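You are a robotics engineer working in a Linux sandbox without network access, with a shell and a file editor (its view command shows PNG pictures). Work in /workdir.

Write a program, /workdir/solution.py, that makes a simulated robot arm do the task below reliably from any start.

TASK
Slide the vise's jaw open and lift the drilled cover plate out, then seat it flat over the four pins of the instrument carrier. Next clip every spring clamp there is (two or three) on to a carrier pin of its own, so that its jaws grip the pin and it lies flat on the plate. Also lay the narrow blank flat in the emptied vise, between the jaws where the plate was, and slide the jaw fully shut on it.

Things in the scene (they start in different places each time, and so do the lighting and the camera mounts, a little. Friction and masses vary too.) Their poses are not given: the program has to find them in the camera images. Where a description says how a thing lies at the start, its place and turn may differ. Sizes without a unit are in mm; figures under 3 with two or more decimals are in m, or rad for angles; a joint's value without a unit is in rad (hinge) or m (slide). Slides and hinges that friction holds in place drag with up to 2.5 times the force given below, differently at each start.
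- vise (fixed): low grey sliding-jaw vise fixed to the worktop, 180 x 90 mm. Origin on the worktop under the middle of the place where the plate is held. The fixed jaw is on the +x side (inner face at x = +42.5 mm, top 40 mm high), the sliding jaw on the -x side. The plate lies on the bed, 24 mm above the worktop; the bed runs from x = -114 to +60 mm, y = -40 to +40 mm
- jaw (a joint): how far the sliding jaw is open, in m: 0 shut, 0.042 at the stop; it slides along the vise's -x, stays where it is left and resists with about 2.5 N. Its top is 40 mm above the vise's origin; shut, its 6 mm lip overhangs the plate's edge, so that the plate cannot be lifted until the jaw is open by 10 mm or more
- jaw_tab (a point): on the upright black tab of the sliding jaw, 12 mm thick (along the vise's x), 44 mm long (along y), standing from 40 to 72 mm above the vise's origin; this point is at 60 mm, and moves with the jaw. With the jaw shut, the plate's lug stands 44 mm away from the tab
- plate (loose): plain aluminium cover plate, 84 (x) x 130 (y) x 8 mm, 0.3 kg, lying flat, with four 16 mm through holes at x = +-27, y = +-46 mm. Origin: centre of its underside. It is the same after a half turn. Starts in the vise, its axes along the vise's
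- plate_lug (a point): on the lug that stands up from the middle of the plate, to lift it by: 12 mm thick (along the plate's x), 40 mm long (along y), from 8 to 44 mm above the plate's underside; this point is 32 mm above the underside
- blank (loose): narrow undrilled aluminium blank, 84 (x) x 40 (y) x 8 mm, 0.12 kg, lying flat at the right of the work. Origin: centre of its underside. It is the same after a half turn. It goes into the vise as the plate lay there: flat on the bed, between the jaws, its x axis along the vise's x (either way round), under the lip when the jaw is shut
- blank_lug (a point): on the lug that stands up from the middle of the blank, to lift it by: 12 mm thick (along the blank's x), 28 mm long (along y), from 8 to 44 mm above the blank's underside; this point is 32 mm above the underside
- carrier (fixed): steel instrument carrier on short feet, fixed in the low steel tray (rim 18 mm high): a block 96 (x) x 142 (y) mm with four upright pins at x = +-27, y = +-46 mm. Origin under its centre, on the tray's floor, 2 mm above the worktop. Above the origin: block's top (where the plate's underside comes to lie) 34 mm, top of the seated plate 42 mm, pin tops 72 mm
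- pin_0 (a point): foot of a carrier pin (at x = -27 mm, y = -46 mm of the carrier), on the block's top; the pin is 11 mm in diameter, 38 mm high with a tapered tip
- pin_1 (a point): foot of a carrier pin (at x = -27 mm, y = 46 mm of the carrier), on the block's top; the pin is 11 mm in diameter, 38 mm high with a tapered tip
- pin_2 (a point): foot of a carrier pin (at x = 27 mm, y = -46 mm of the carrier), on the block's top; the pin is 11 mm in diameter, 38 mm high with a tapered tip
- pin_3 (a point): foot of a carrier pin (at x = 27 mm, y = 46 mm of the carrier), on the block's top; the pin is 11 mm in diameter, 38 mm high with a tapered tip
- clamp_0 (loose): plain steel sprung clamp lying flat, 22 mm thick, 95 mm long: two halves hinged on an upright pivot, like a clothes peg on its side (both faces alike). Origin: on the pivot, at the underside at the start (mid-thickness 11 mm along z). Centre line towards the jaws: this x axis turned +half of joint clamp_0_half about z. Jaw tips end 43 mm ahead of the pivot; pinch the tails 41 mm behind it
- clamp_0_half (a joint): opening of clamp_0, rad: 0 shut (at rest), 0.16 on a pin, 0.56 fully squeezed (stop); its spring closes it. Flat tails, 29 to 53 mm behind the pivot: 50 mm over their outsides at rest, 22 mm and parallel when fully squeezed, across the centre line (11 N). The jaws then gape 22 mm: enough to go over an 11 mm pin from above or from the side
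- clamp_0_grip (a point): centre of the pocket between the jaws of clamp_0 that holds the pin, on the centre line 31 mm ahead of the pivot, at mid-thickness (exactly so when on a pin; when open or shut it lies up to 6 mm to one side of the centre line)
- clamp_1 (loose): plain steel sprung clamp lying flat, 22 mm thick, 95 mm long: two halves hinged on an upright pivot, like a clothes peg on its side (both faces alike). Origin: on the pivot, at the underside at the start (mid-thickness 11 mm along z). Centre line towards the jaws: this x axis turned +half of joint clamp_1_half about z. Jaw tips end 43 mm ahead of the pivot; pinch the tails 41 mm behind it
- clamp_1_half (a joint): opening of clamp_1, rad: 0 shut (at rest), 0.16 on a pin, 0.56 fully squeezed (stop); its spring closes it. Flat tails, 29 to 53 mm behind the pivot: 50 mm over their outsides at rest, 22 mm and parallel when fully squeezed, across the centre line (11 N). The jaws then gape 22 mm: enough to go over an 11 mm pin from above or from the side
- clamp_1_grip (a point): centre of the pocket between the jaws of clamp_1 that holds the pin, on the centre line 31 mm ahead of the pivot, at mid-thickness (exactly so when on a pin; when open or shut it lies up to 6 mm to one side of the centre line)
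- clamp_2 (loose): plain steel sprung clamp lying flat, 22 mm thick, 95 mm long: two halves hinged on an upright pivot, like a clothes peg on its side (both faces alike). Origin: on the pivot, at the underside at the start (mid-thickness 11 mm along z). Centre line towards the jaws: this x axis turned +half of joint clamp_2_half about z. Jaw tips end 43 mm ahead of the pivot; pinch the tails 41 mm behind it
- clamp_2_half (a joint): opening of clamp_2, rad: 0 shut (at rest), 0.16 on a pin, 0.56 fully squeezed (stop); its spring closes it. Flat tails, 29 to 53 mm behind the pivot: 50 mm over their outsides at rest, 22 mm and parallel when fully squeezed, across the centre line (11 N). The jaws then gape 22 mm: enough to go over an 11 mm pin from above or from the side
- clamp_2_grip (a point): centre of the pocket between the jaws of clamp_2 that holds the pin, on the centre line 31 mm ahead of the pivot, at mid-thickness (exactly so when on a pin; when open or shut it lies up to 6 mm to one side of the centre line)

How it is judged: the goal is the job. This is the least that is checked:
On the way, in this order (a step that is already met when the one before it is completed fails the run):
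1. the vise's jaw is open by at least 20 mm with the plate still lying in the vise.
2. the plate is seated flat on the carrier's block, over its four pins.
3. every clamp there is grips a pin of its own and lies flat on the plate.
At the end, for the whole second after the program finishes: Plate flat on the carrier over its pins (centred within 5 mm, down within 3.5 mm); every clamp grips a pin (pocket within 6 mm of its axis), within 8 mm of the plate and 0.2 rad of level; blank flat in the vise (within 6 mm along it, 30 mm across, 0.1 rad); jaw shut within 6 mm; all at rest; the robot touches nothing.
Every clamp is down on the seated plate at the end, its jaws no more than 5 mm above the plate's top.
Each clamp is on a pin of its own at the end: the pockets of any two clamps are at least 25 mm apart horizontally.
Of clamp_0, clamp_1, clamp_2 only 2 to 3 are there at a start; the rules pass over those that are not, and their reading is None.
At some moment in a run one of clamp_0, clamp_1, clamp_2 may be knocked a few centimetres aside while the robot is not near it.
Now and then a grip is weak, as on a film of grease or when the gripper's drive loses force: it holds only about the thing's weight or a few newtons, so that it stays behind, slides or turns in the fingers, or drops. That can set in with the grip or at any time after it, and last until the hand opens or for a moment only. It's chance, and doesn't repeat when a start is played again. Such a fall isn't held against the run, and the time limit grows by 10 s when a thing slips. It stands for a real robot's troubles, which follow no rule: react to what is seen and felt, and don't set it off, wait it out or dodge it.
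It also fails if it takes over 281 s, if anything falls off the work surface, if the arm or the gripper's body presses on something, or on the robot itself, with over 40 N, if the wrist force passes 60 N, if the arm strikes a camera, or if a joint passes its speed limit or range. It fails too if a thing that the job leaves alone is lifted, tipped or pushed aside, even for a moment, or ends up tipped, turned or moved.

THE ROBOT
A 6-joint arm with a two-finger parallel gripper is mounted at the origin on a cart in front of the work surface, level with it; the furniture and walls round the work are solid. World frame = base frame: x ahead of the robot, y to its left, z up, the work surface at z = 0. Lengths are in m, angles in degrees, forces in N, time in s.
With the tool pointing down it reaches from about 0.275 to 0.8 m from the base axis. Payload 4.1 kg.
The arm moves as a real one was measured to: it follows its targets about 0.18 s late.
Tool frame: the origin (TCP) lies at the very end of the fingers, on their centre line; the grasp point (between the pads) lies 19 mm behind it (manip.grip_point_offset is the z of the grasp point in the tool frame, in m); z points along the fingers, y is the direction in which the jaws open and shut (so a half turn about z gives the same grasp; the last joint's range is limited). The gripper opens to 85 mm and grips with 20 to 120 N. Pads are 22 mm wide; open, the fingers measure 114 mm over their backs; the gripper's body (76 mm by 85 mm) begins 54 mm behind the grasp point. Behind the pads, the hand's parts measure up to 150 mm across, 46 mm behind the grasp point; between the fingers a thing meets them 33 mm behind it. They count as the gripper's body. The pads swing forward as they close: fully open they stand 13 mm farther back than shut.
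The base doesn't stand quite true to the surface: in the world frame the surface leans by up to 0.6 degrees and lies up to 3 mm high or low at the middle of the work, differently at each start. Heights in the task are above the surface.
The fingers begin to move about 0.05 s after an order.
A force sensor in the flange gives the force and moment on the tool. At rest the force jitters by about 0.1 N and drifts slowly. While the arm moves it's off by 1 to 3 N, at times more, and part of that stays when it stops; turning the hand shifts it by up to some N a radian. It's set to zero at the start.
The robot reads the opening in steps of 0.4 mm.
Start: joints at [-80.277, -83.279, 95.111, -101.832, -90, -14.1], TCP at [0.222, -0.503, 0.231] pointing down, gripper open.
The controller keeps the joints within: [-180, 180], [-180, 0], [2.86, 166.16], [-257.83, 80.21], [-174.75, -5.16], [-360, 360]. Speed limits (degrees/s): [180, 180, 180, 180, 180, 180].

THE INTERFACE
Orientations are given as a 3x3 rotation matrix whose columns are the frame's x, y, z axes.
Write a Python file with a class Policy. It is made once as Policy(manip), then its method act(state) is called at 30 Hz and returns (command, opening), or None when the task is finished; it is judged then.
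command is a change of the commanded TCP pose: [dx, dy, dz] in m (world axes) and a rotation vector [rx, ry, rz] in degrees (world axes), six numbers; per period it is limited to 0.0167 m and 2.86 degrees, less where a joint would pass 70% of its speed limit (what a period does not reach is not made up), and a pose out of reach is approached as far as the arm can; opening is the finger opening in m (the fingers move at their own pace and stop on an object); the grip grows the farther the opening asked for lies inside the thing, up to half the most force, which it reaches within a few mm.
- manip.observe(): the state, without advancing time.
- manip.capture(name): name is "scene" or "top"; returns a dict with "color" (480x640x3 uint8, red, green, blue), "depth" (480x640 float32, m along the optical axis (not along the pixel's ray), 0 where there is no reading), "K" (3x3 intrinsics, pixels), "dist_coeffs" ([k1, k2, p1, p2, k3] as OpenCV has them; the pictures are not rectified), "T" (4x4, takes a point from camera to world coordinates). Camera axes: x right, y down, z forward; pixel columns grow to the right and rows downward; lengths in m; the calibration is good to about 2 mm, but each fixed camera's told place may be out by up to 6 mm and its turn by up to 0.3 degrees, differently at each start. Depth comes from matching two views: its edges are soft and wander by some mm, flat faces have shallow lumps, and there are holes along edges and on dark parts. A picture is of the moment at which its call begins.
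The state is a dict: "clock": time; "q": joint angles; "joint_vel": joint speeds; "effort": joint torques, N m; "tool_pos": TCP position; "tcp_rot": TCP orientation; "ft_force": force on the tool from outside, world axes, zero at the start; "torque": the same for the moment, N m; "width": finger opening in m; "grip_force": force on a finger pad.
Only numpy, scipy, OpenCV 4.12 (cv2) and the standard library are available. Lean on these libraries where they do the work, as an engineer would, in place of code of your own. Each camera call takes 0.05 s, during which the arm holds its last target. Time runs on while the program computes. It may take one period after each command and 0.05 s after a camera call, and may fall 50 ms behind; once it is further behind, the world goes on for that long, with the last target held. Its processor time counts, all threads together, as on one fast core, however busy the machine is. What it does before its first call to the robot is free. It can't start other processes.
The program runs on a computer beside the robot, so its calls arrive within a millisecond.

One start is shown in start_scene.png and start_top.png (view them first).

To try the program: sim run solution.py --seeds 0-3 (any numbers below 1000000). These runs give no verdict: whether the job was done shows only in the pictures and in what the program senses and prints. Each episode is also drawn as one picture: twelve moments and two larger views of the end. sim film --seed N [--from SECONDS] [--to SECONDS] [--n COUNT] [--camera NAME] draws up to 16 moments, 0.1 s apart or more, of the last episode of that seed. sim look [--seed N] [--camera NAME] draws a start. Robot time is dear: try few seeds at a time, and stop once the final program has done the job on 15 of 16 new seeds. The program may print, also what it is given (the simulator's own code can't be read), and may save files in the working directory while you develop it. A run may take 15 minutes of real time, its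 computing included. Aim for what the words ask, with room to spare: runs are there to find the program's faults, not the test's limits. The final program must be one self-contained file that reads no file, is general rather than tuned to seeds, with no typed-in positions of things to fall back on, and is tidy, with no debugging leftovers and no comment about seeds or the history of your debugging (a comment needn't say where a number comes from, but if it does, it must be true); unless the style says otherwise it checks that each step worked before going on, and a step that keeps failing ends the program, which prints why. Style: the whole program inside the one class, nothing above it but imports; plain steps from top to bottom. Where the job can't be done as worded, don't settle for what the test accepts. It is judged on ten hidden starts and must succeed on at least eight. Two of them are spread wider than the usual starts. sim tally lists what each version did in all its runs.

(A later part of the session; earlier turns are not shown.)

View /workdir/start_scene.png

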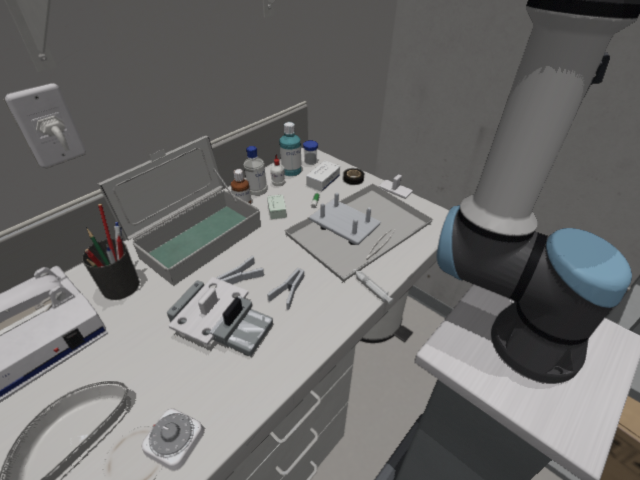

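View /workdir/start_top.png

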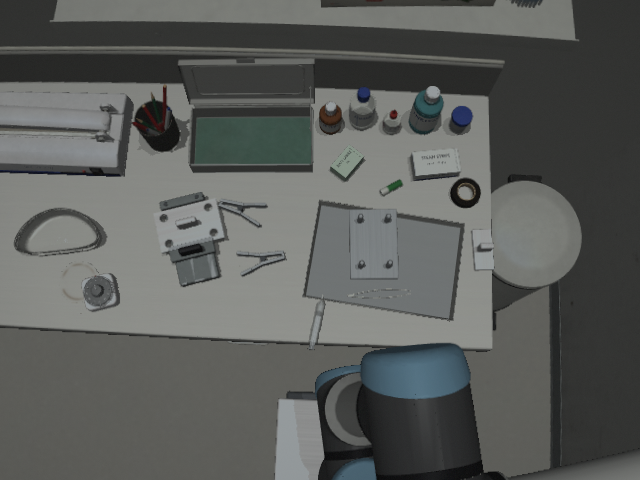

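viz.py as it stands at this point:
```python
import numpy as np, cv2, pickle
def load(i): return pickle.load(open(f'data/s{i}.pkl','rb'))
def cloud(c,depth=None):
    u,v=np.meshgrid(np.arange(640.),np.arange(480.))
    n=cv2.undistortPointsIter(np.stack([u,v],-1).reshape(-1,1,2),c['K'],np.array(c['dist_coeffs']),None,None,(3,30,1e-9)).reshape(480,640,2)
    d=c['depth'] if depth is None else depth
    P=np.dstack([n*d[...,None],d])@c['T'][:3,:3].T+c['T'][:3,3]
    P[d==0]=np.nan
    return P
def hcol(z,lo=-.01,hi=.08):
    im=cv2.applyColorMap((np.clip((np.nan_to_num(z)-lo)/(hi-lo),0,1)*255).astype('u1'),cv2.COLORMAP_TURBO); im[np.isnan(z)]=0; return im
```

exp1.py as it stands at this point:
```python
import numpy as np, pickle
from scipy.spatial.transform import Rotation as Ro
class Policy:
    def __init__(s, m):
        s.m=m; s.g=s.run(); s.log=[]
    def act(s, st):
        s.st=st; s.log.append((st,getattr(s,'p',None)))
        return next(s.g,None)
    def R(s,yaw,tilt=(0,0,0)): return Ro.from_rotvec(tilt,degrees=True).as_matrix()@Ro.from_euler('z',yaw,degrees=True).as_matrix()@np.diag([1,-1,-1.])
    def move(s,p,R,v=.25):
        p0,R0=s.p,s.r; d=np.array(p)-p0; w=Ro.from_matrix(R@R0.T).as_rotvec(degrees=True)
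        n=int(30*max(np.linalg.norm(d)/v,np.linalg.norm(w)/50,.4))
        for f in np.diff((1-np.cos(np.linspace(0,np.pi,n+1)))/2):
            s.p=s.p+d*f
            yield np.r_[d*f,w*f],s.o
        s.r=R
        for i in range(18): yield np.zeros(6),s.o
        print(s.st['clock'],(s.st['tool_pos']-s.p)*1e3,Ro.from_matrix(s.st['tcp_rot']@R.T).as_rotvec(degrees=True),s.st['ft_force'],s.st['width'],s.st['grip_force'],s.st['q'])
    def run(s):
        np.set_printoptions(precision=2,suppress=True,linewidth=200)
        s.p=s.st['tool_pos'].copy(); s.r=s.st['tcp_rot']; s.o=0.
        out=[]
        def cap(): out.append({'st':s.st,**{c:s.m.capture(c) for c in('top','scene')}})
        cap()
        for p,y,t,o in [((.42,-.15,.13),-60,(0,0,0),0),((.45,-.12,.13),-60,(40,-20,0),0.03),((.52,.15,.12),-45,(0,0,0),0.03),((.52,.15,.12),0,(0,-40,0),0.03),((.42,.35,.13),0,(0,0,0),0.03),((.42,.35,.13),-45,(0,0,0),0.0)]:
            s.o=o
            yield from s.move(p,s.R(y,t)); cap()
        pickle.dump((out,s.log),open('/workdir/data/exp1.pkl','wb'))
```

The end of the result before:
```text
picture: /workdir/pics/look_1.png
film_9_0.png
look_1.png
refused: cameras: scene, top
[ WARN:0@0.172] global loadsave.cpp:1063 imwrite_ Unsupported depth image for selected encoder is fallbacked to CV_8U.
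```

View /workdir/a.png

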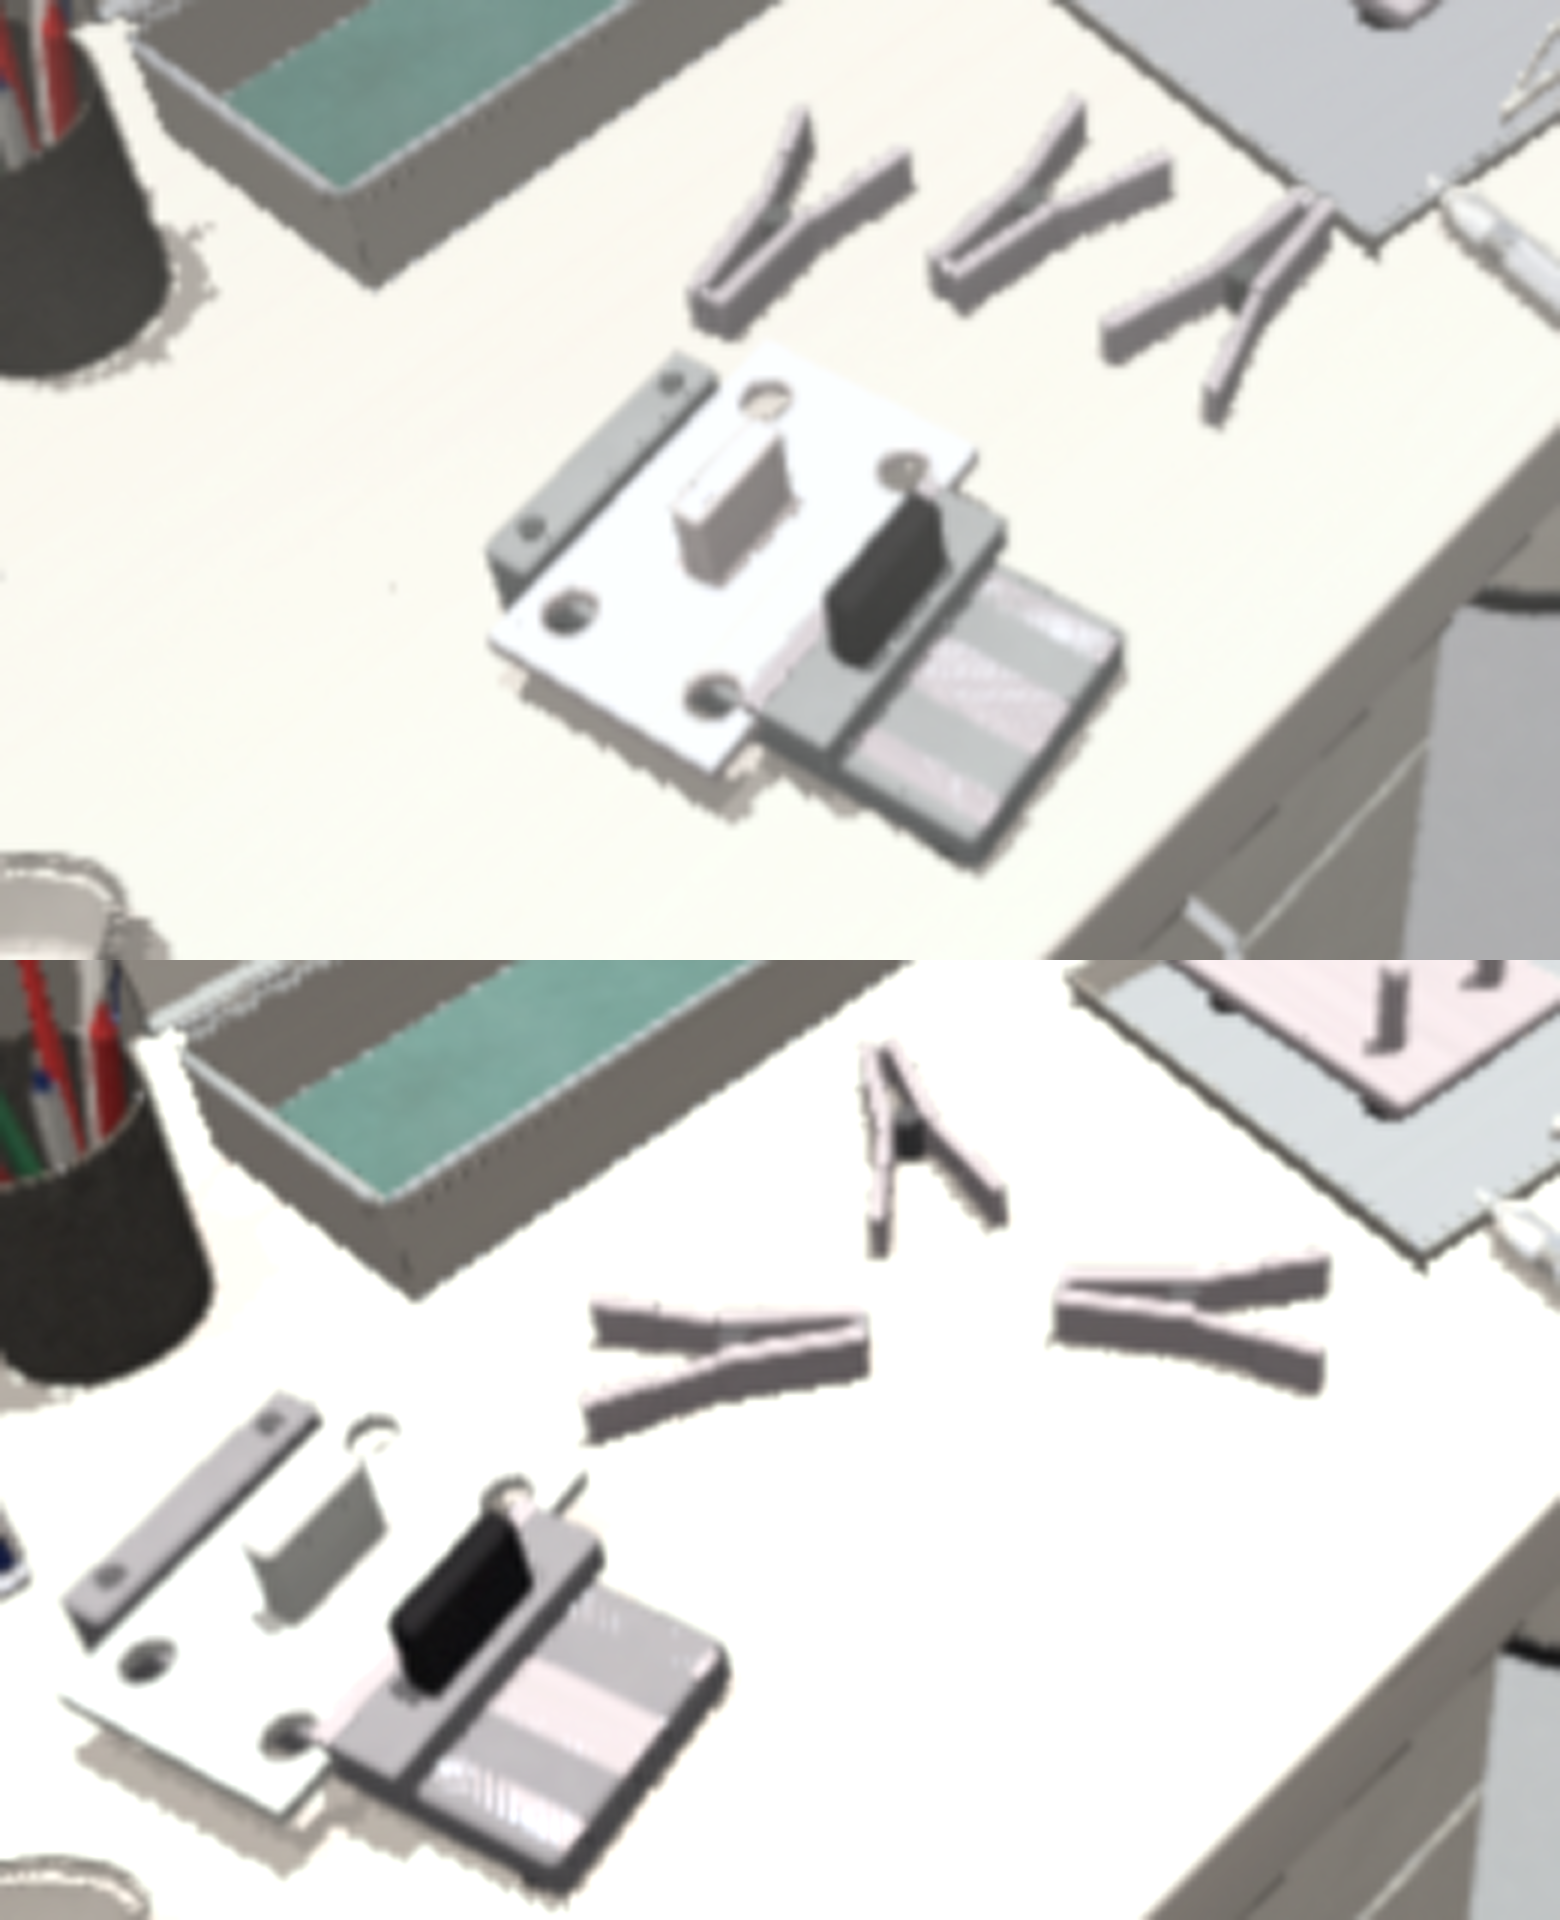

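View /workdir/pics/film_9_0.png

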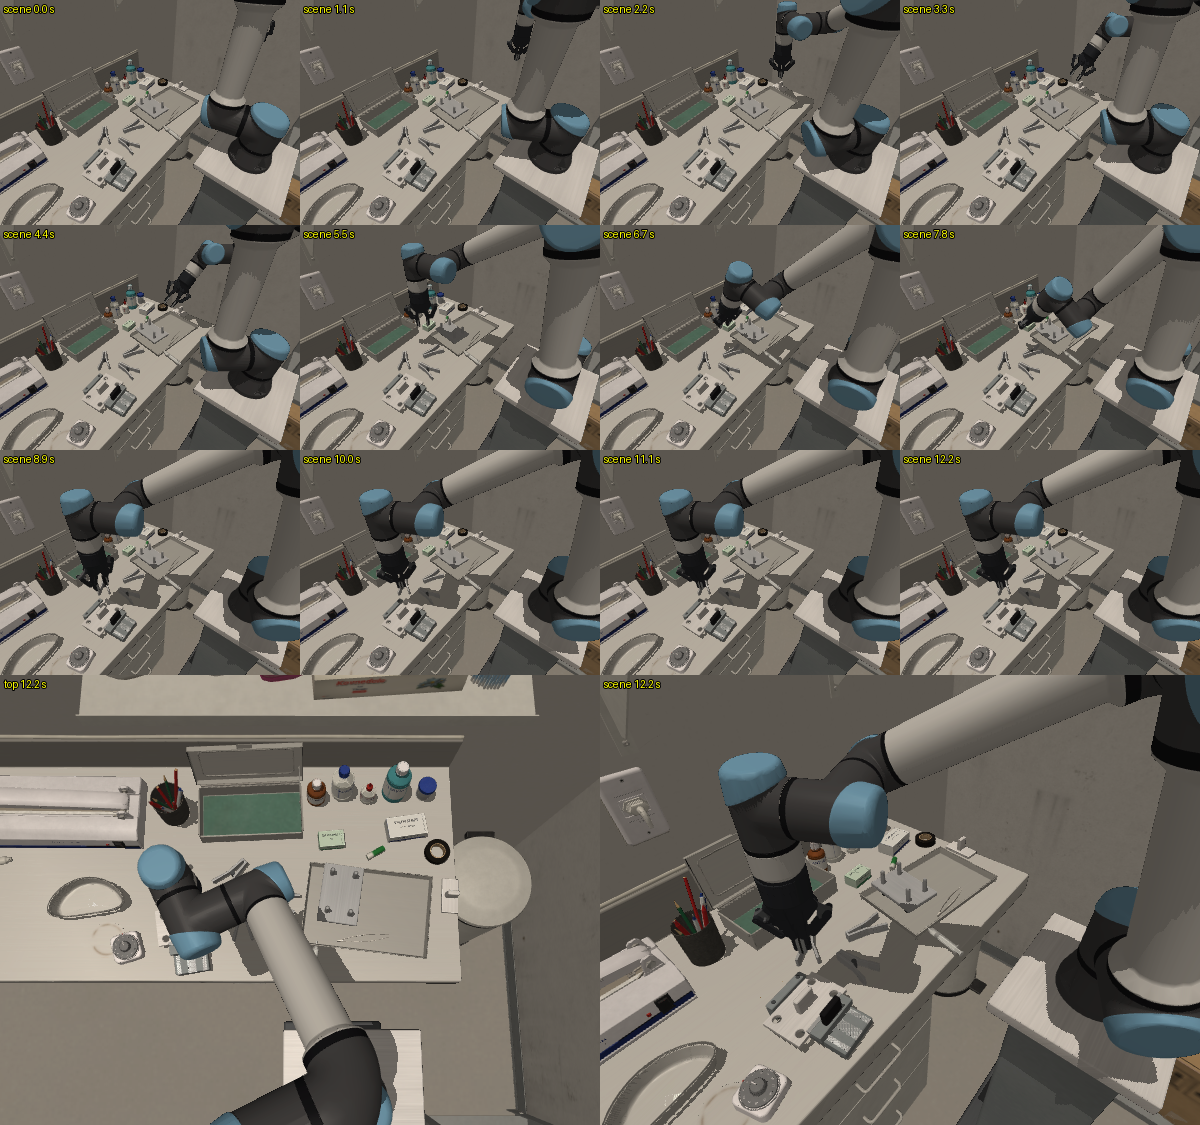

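```bash
cd /workdir; python3 - <<'E'
s=open('exp1.py').read()
i=s.index("        for p,y,t,o in")
s=s[:i]+'''        s.o=.04
        cams=[out[0][c]['T'][:3,3] for c in('top','scene')]
        for p in [(.42,-.10,.12),(.38,.12,.12),(.53,.14,.12),(.36,.30,.12),(.50,.42,.12),(.38,.50,.12)]:
            p=np.array(p); a=np.arctan2(p[1],p[0])+np.radians(50); t=np.radians(45)
            z=np.array([np.sin(t)*np.cos(a),np.sin(t)*np.sin(a),-np.cos(t)])
            for w in (0,.5,1):
                x=sum(k*(c-p)/np.linalg.norm(c-p) for k,c in zip((w,1-w),cams)); y=-np.cross(z,x); y/=np.linalg.norm(y)
                yield from s.move(p,np.c_[np.cross(y,z),y,z]); cap()
        for yaw in (-10,-55,-100):
            yield from s.move((.38,.5,.12),s.R(yaw,(0,30,0))); cap()
        pickle.dump((out,s.log),open('/workdir/data/exp2.pkl','wb'))
'''
open('exp2.py','w').write(s)
E
sim run exp2.py --seeds 0; cat > v2.py <<'E'
from viz import *
out,log=pickle.load(open('data/exp2.pkl','rb'))
for n in('top','scene'):
    r=[]
    for o in out[1:]:
        c=o[n];Ti=np.linalg.inv(c['T'])
        uv=cv2.projectPoints((o['st']['tool_pos']-o['st']['tcp_rot'][:,2]*.025)[None],cv2.Rodrigues(Ti[:3,:3])[0],Ti[:3,3],c['K'],np.array(c['dist_coeffs']))[0].ravel()
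        r.append(cv2.warpAffine(cv2.convertScaleAbs(c['color'][...,::-1],alpha=1.4),np.array([[5,0,200-5*uv[0]],[0,5,190-5*uv[1]]]),(400,380),flags=cv2.INTER_CUBIC))
    r=r[1:]
    cv2.imwrite(n+'.png',np.vstack([np.hstack(r[i:i+5]) for i in range(0,20,5)]))
E
python3 v2.py
```

View /workdir/top.png

View /workdir/scene.png

```text
seed 0: stopped at 28.33 s: the program stopped with an error, or used up its computing time (28.33 s)
  peaks (forces smoothed over 0.04 s; joint_speed as a share of its limit): {'wrist_N': 1.55, 'joint_speed': 0.48}
  printed:
    Traceback (most recent call last):
      File "/workdir/exp2.py", line 8, in act
        return next(s.g,None)
      File "/workdir/exp2.py", line 35, in run
        pickle.dump((out,s.log),open('/workdir/data/exp2.pkl','wb'))
        ~~~~~~~~~~~^^^^^^^^^^^^^^^^^^^^^^^^^^^^^^^^^^^^^^^^^^^^^^^^^
    OSError: [Errno 27] File too large
    2.5333 [-0.01 -0.03  0.01] [-0.  0. -0.] [-0.37 -1.37  4.28] 0.039984 0.0 [ -62.23 -101.73  141.47 -121.    -45.68   15.01]
    3.6333 [-0. -0.  0.] [-0.01 -0.01  0.01] [ 1.11 -2.66  4.55] 0.039984 0.0 [ -62.23 -101.73  141.47 -121.01  -45.68   32.34]
    4.8 [-0.   -0.01  0.01] [-0.01 -0.01  0.01] [ 3.51 -4.96  4.76] 0.039984 0.0 [ -62.23 -101.73  141.47 -121.01  -45.68   56.31]
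    6.4667 [ 0.01 -0.05  0.  ] [ 0.    0.   -0.01] [-0.3  -1.56  4.96] 0.039984 0.0 [ -36.32 -108.28  144.2  -112.47  -46.64   27.63]
    7.5667 [ 0.   -0.    0.01] [-0.   -0.01  0.01] [ 1.47 -2.3   4.73] 0.039984 0.0 [ -36.31 -108.28  144.2  -112.47  -46.64   39.76]
    8.6667 [-0. -0.  0.] [-0.01 -0.01  0.01] [ 2.64 -3.56  4.57] 0.039984 0.0 [ -36.31 -108.28  144.2  -112.47  -46.64   57.65]
    10.1333 [-0.05 -0.01 -0.  ] [ 0.    0.01 -0.01] [-1.59 -1.41  4.83] 0.039984 0.0 [ -21.83  -83.01  128.05 -138.41  -45.1    40.58]
    11.2333 [-0. -0. -0.] [-0.   -0.01  0.01] [-0.28 -1.21  4.31] 0.039984 0.0 [ -21.82  -83.    128.05 -138.42  -45.1    53.03]
    12.3333 [ 0.   -0.    0.01] [-0.01 -0.01  0.01] [ 1.87 -2.21  4.91] 0.039984 0.0 [ -21.82  -83.    128.05 -138.42  -45.1    72.1 ]
    13.9667 [ 0.03 -0.03  0.  ] [ 0.    0.   -0.01] [-1.24 -1.43  5.03] 0.039984 0.0 [  -4.42  -95.12  137.78 -128.46  -45.15   51.03]
    15.0667 [-0. -0.  0.] [-0. -0.  0.] [-0.14 -1.41  4.43] 0.039984 0.0 [  -4.41  -95.12  137.78 -128.46  -45.16   58.29]
    16.1667 [-0. -0.  0.] [-0.   -0.01  0.01] [ 1.02 -1.38  4.56] 0.039984 0.0 [  -4.41  -95.12  137.78 -128.46  -45.16   69.91]
    17.6 [-0.05 -0.05  0.  ] [-0.    0.01 -0.01] [-3.54 -2.58  3.94] 0.039984 0.0 [  10.25  -69.88  112.65 -142.84  -45.9    57.24]
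    18.7 [ 0.   -0.01  0.  ] [-0. -0.  0.] [-1.99 -1.98  4.92] 0.039984 0.0 [  10.26  -69.87  112.64 -142.84  -45.9    64.93]
    19.8 [-0. -0.  0.] [-0.   -0.01  0.01] [-0.31 -0.71  5.23] 0.039984 0.0 [  10.26  -69.87  112.64 -142.84  -45.9    77.84]
    21.0667 [ 0.06 -0.04  0.01] [-0.    0.   -0.01] [-2.93 -1.62  4.83] 0.039984 0.0 [  21.59  -72.82  116.54 -142.44  -45.68   65.07]
    22.1667 [-0. -0.  0.] [ 0. -0.  0.] [-2.14 -1.31  5.12] 0.039984 0.0 [  21.6   -72.83  116.54 -142.44  -45.68   69.93]
    23.2667 [-0.   -0.    0.01] [ 0.   -0.01  0.  ] [-1.02 -1.54  4.72] 0.039984 0.0 [  21.6   -72.83  116.54 -142.44  -45.68   78.23]
    25.0667 [ 0.01  0.01 -0.  ] [ 0.   -0.   -0.01] [-6.24 -1.72  2.32] 0.039984 0.0 [ 33.32 -55.47  72.21 -80.99 -74.05  39.66]
    26.6667 [-0.   -0.    0.01] [0.01 0.   0.01] [-2.13 -0.37 -0.42] 0.039984 0.0 [ 33.32 -55.46  72.2  -80.98 -74.06  84.64]
    28.2333 [ 0. -0.  0.] [0.01 0.   0.01] [ 2.11 -1.96 -2.67] 0.039984 0.0 [ 33.32 -55.46  72.2  -80.98 -74.06 129.64]
seed 0 drawn, picture: /workdir/pics/film_10_0.png
1 run
Traceback (most recent call last):
  File "/workdir/v2.py", line 2, in <module>
    out,log=pickle.load(open('data/exp2.pkl','rb'))
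            ~~~~~~~~~~~^^^^^^^^^^^^^^^^^^^^^^^^^^^^
_pickle.UnpicklingError: pickle data was truncated
```

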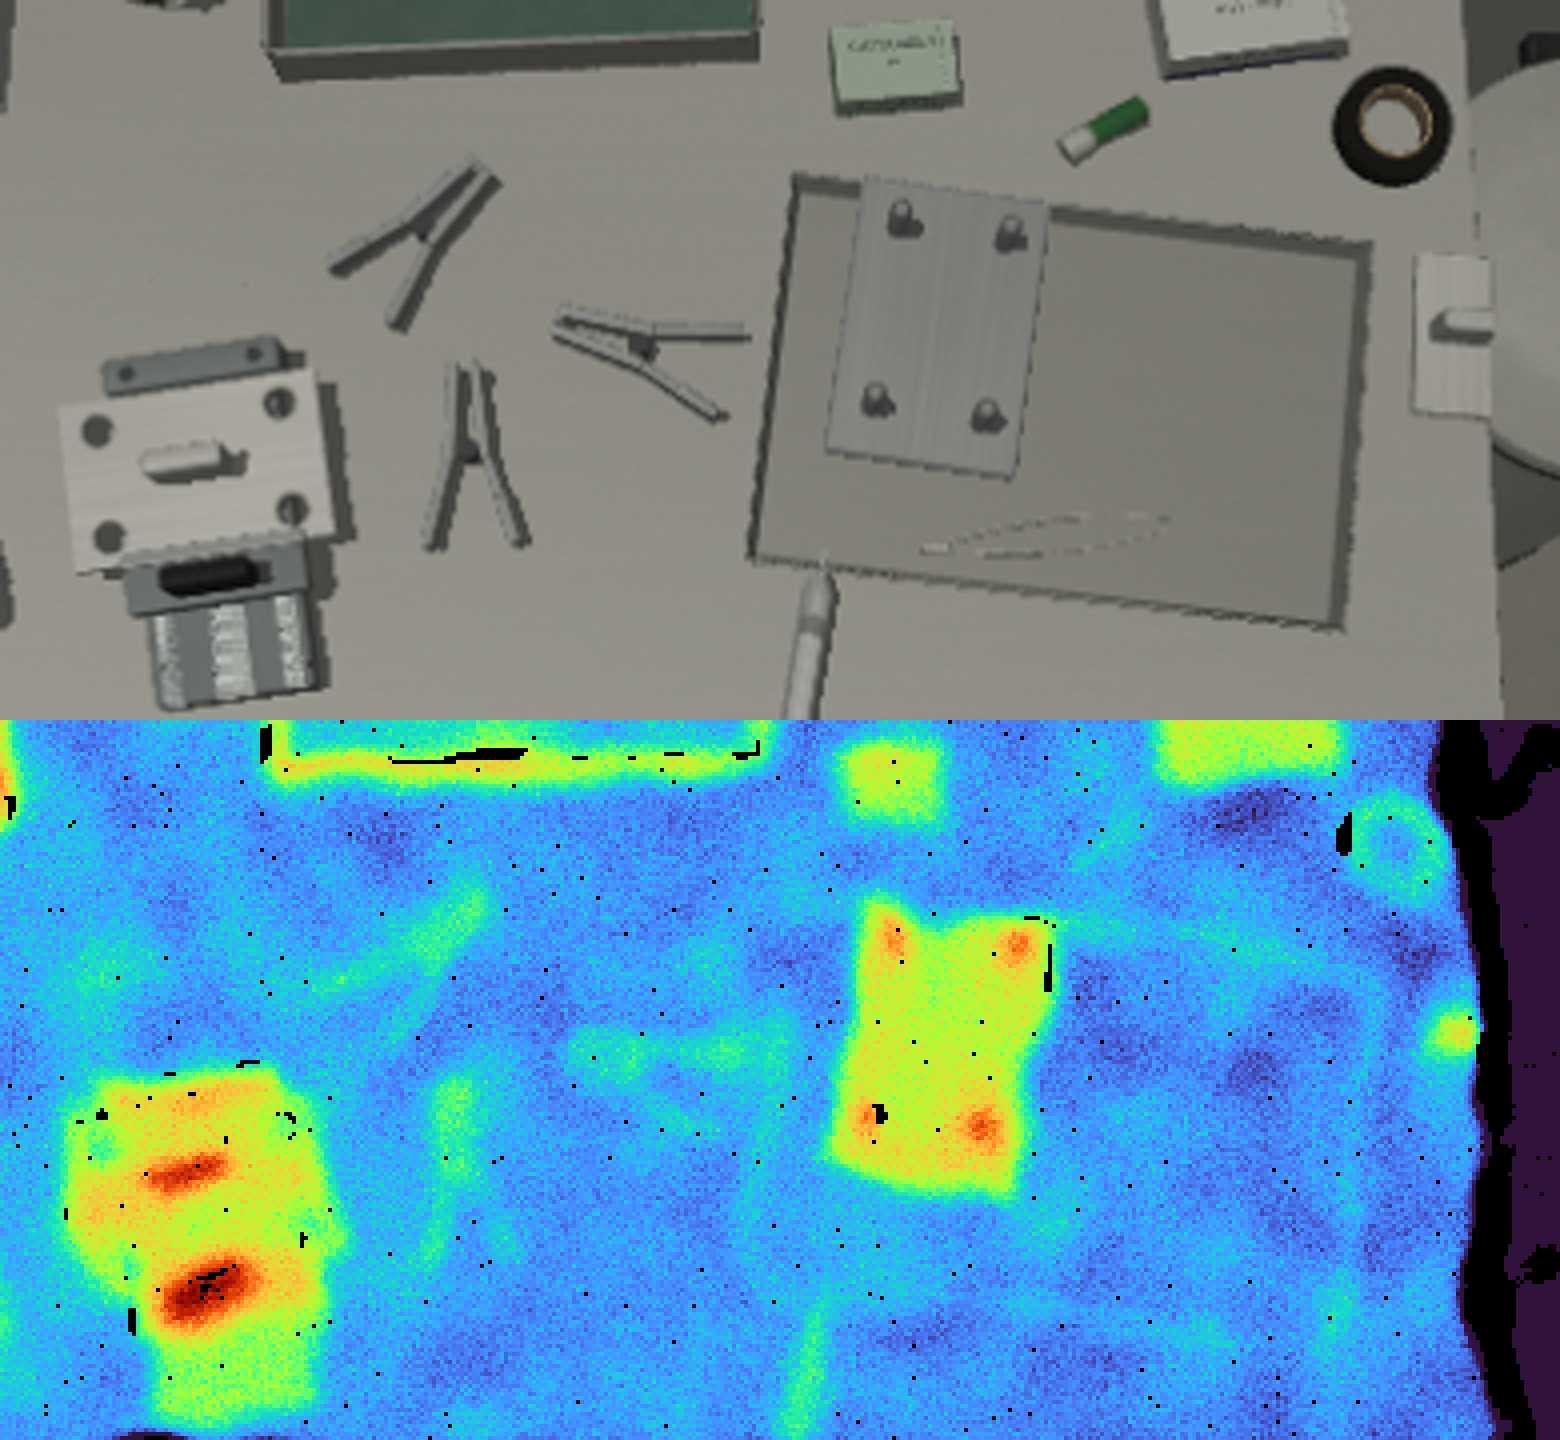

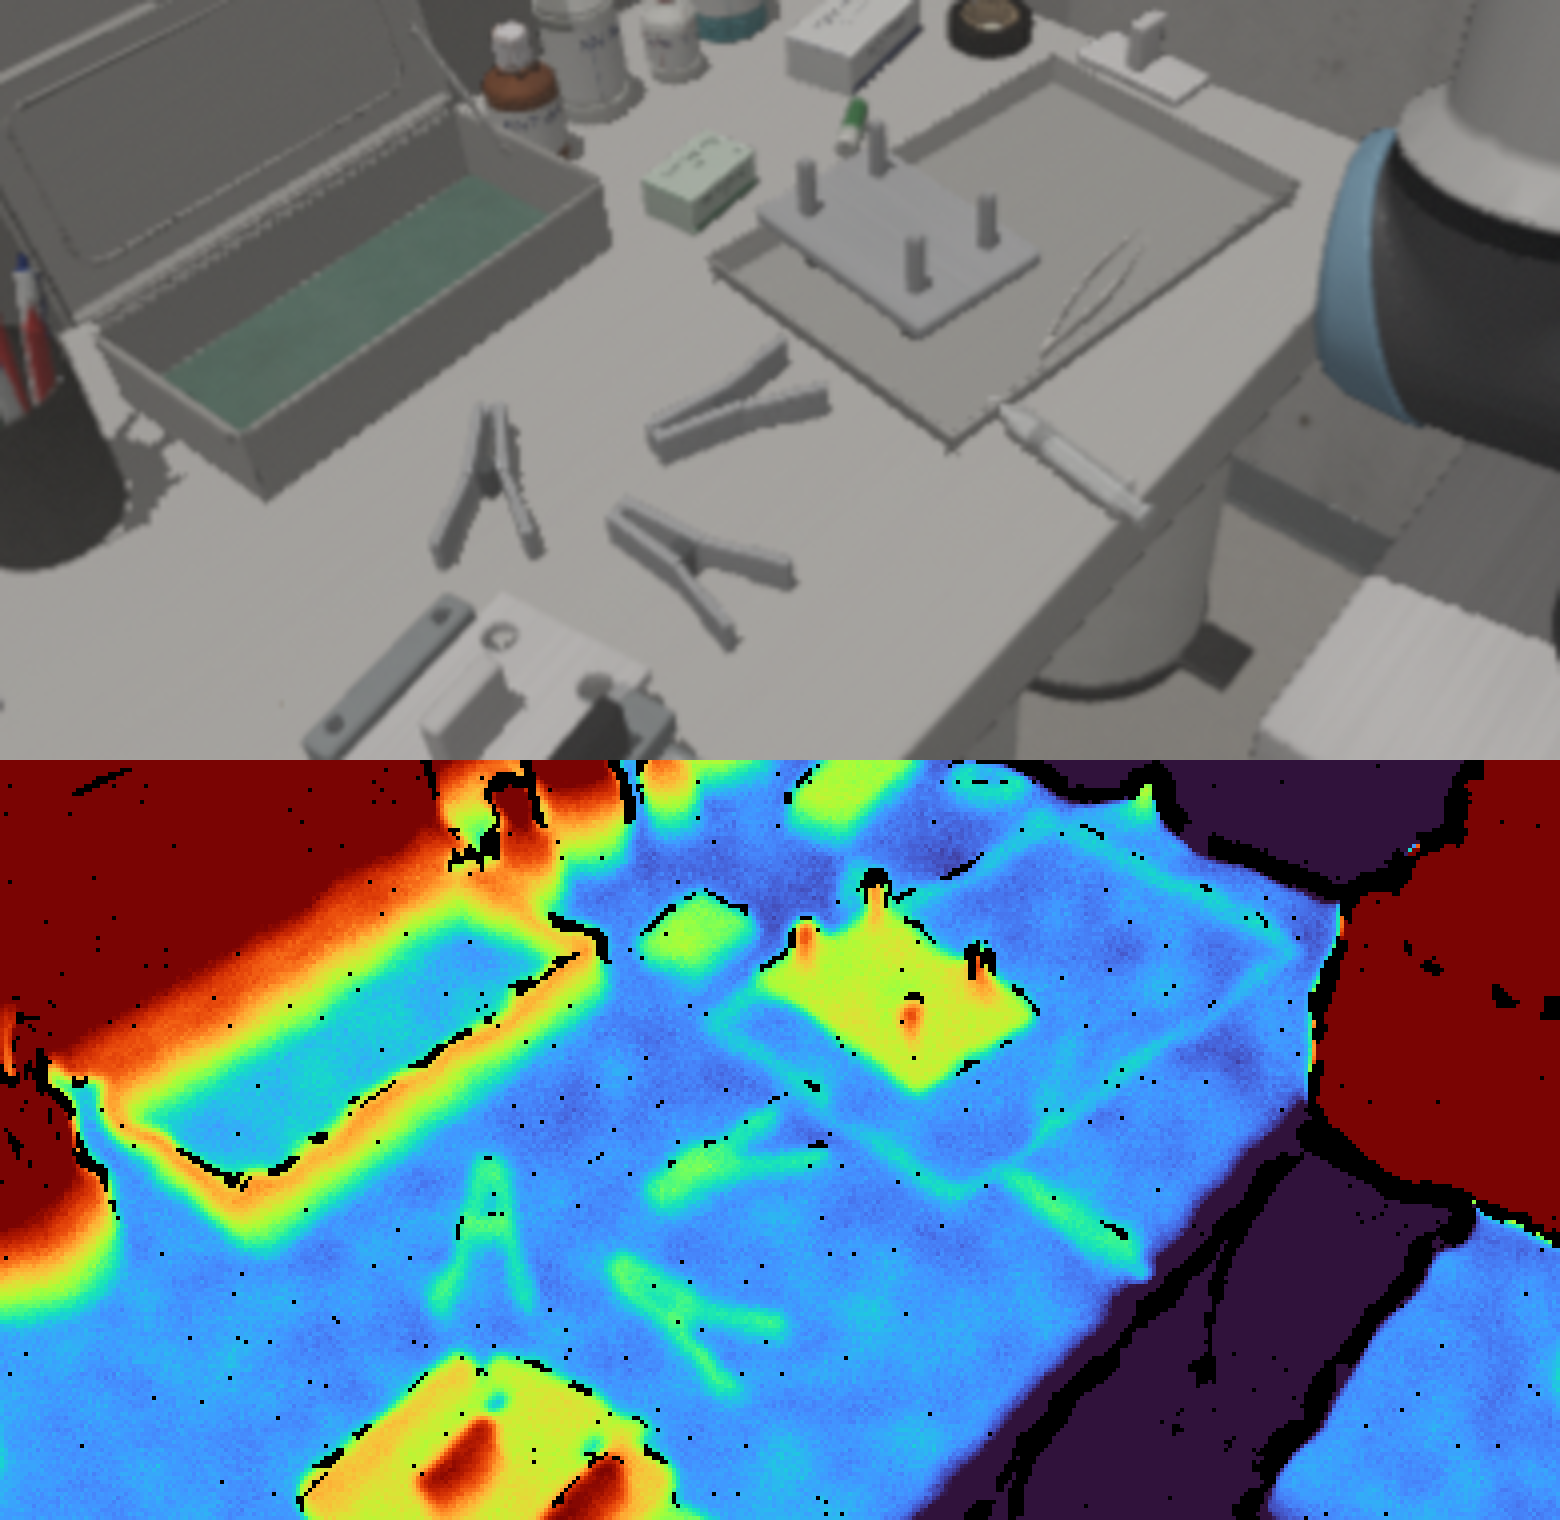

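```bash
cd /workdir; ls -l data/exp2.pkl; df -h . | tail -1; python3 - <<'E'
import pickle
u=pickle._Unpickler(open('data/exp2.pkl','rb'))
try: u.load()
except Exception as e: print(repr(e))
out=[v for v in u.memo.values() if isinstance(v,dict) and 'scene' in v]
print(len(out)); pickle.dump((out,None),open('data/exp2.pkl','wb'))
E
sed -i 's/r=r\[1:\]/r+=[r[0]*0]*(15-len(r))/; s/range(0,20,5)/range(0,15,5)/' v2.py; python3 v2.py
```

View /workdir/top.png

View /workdir/scene.png

```text
-rw-r--r-- 1 agent agent 67108864 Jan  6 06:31 data/exp2.pkl
/dev/vda        252G  2.2G   79G   3% /
EOFError()
15
```

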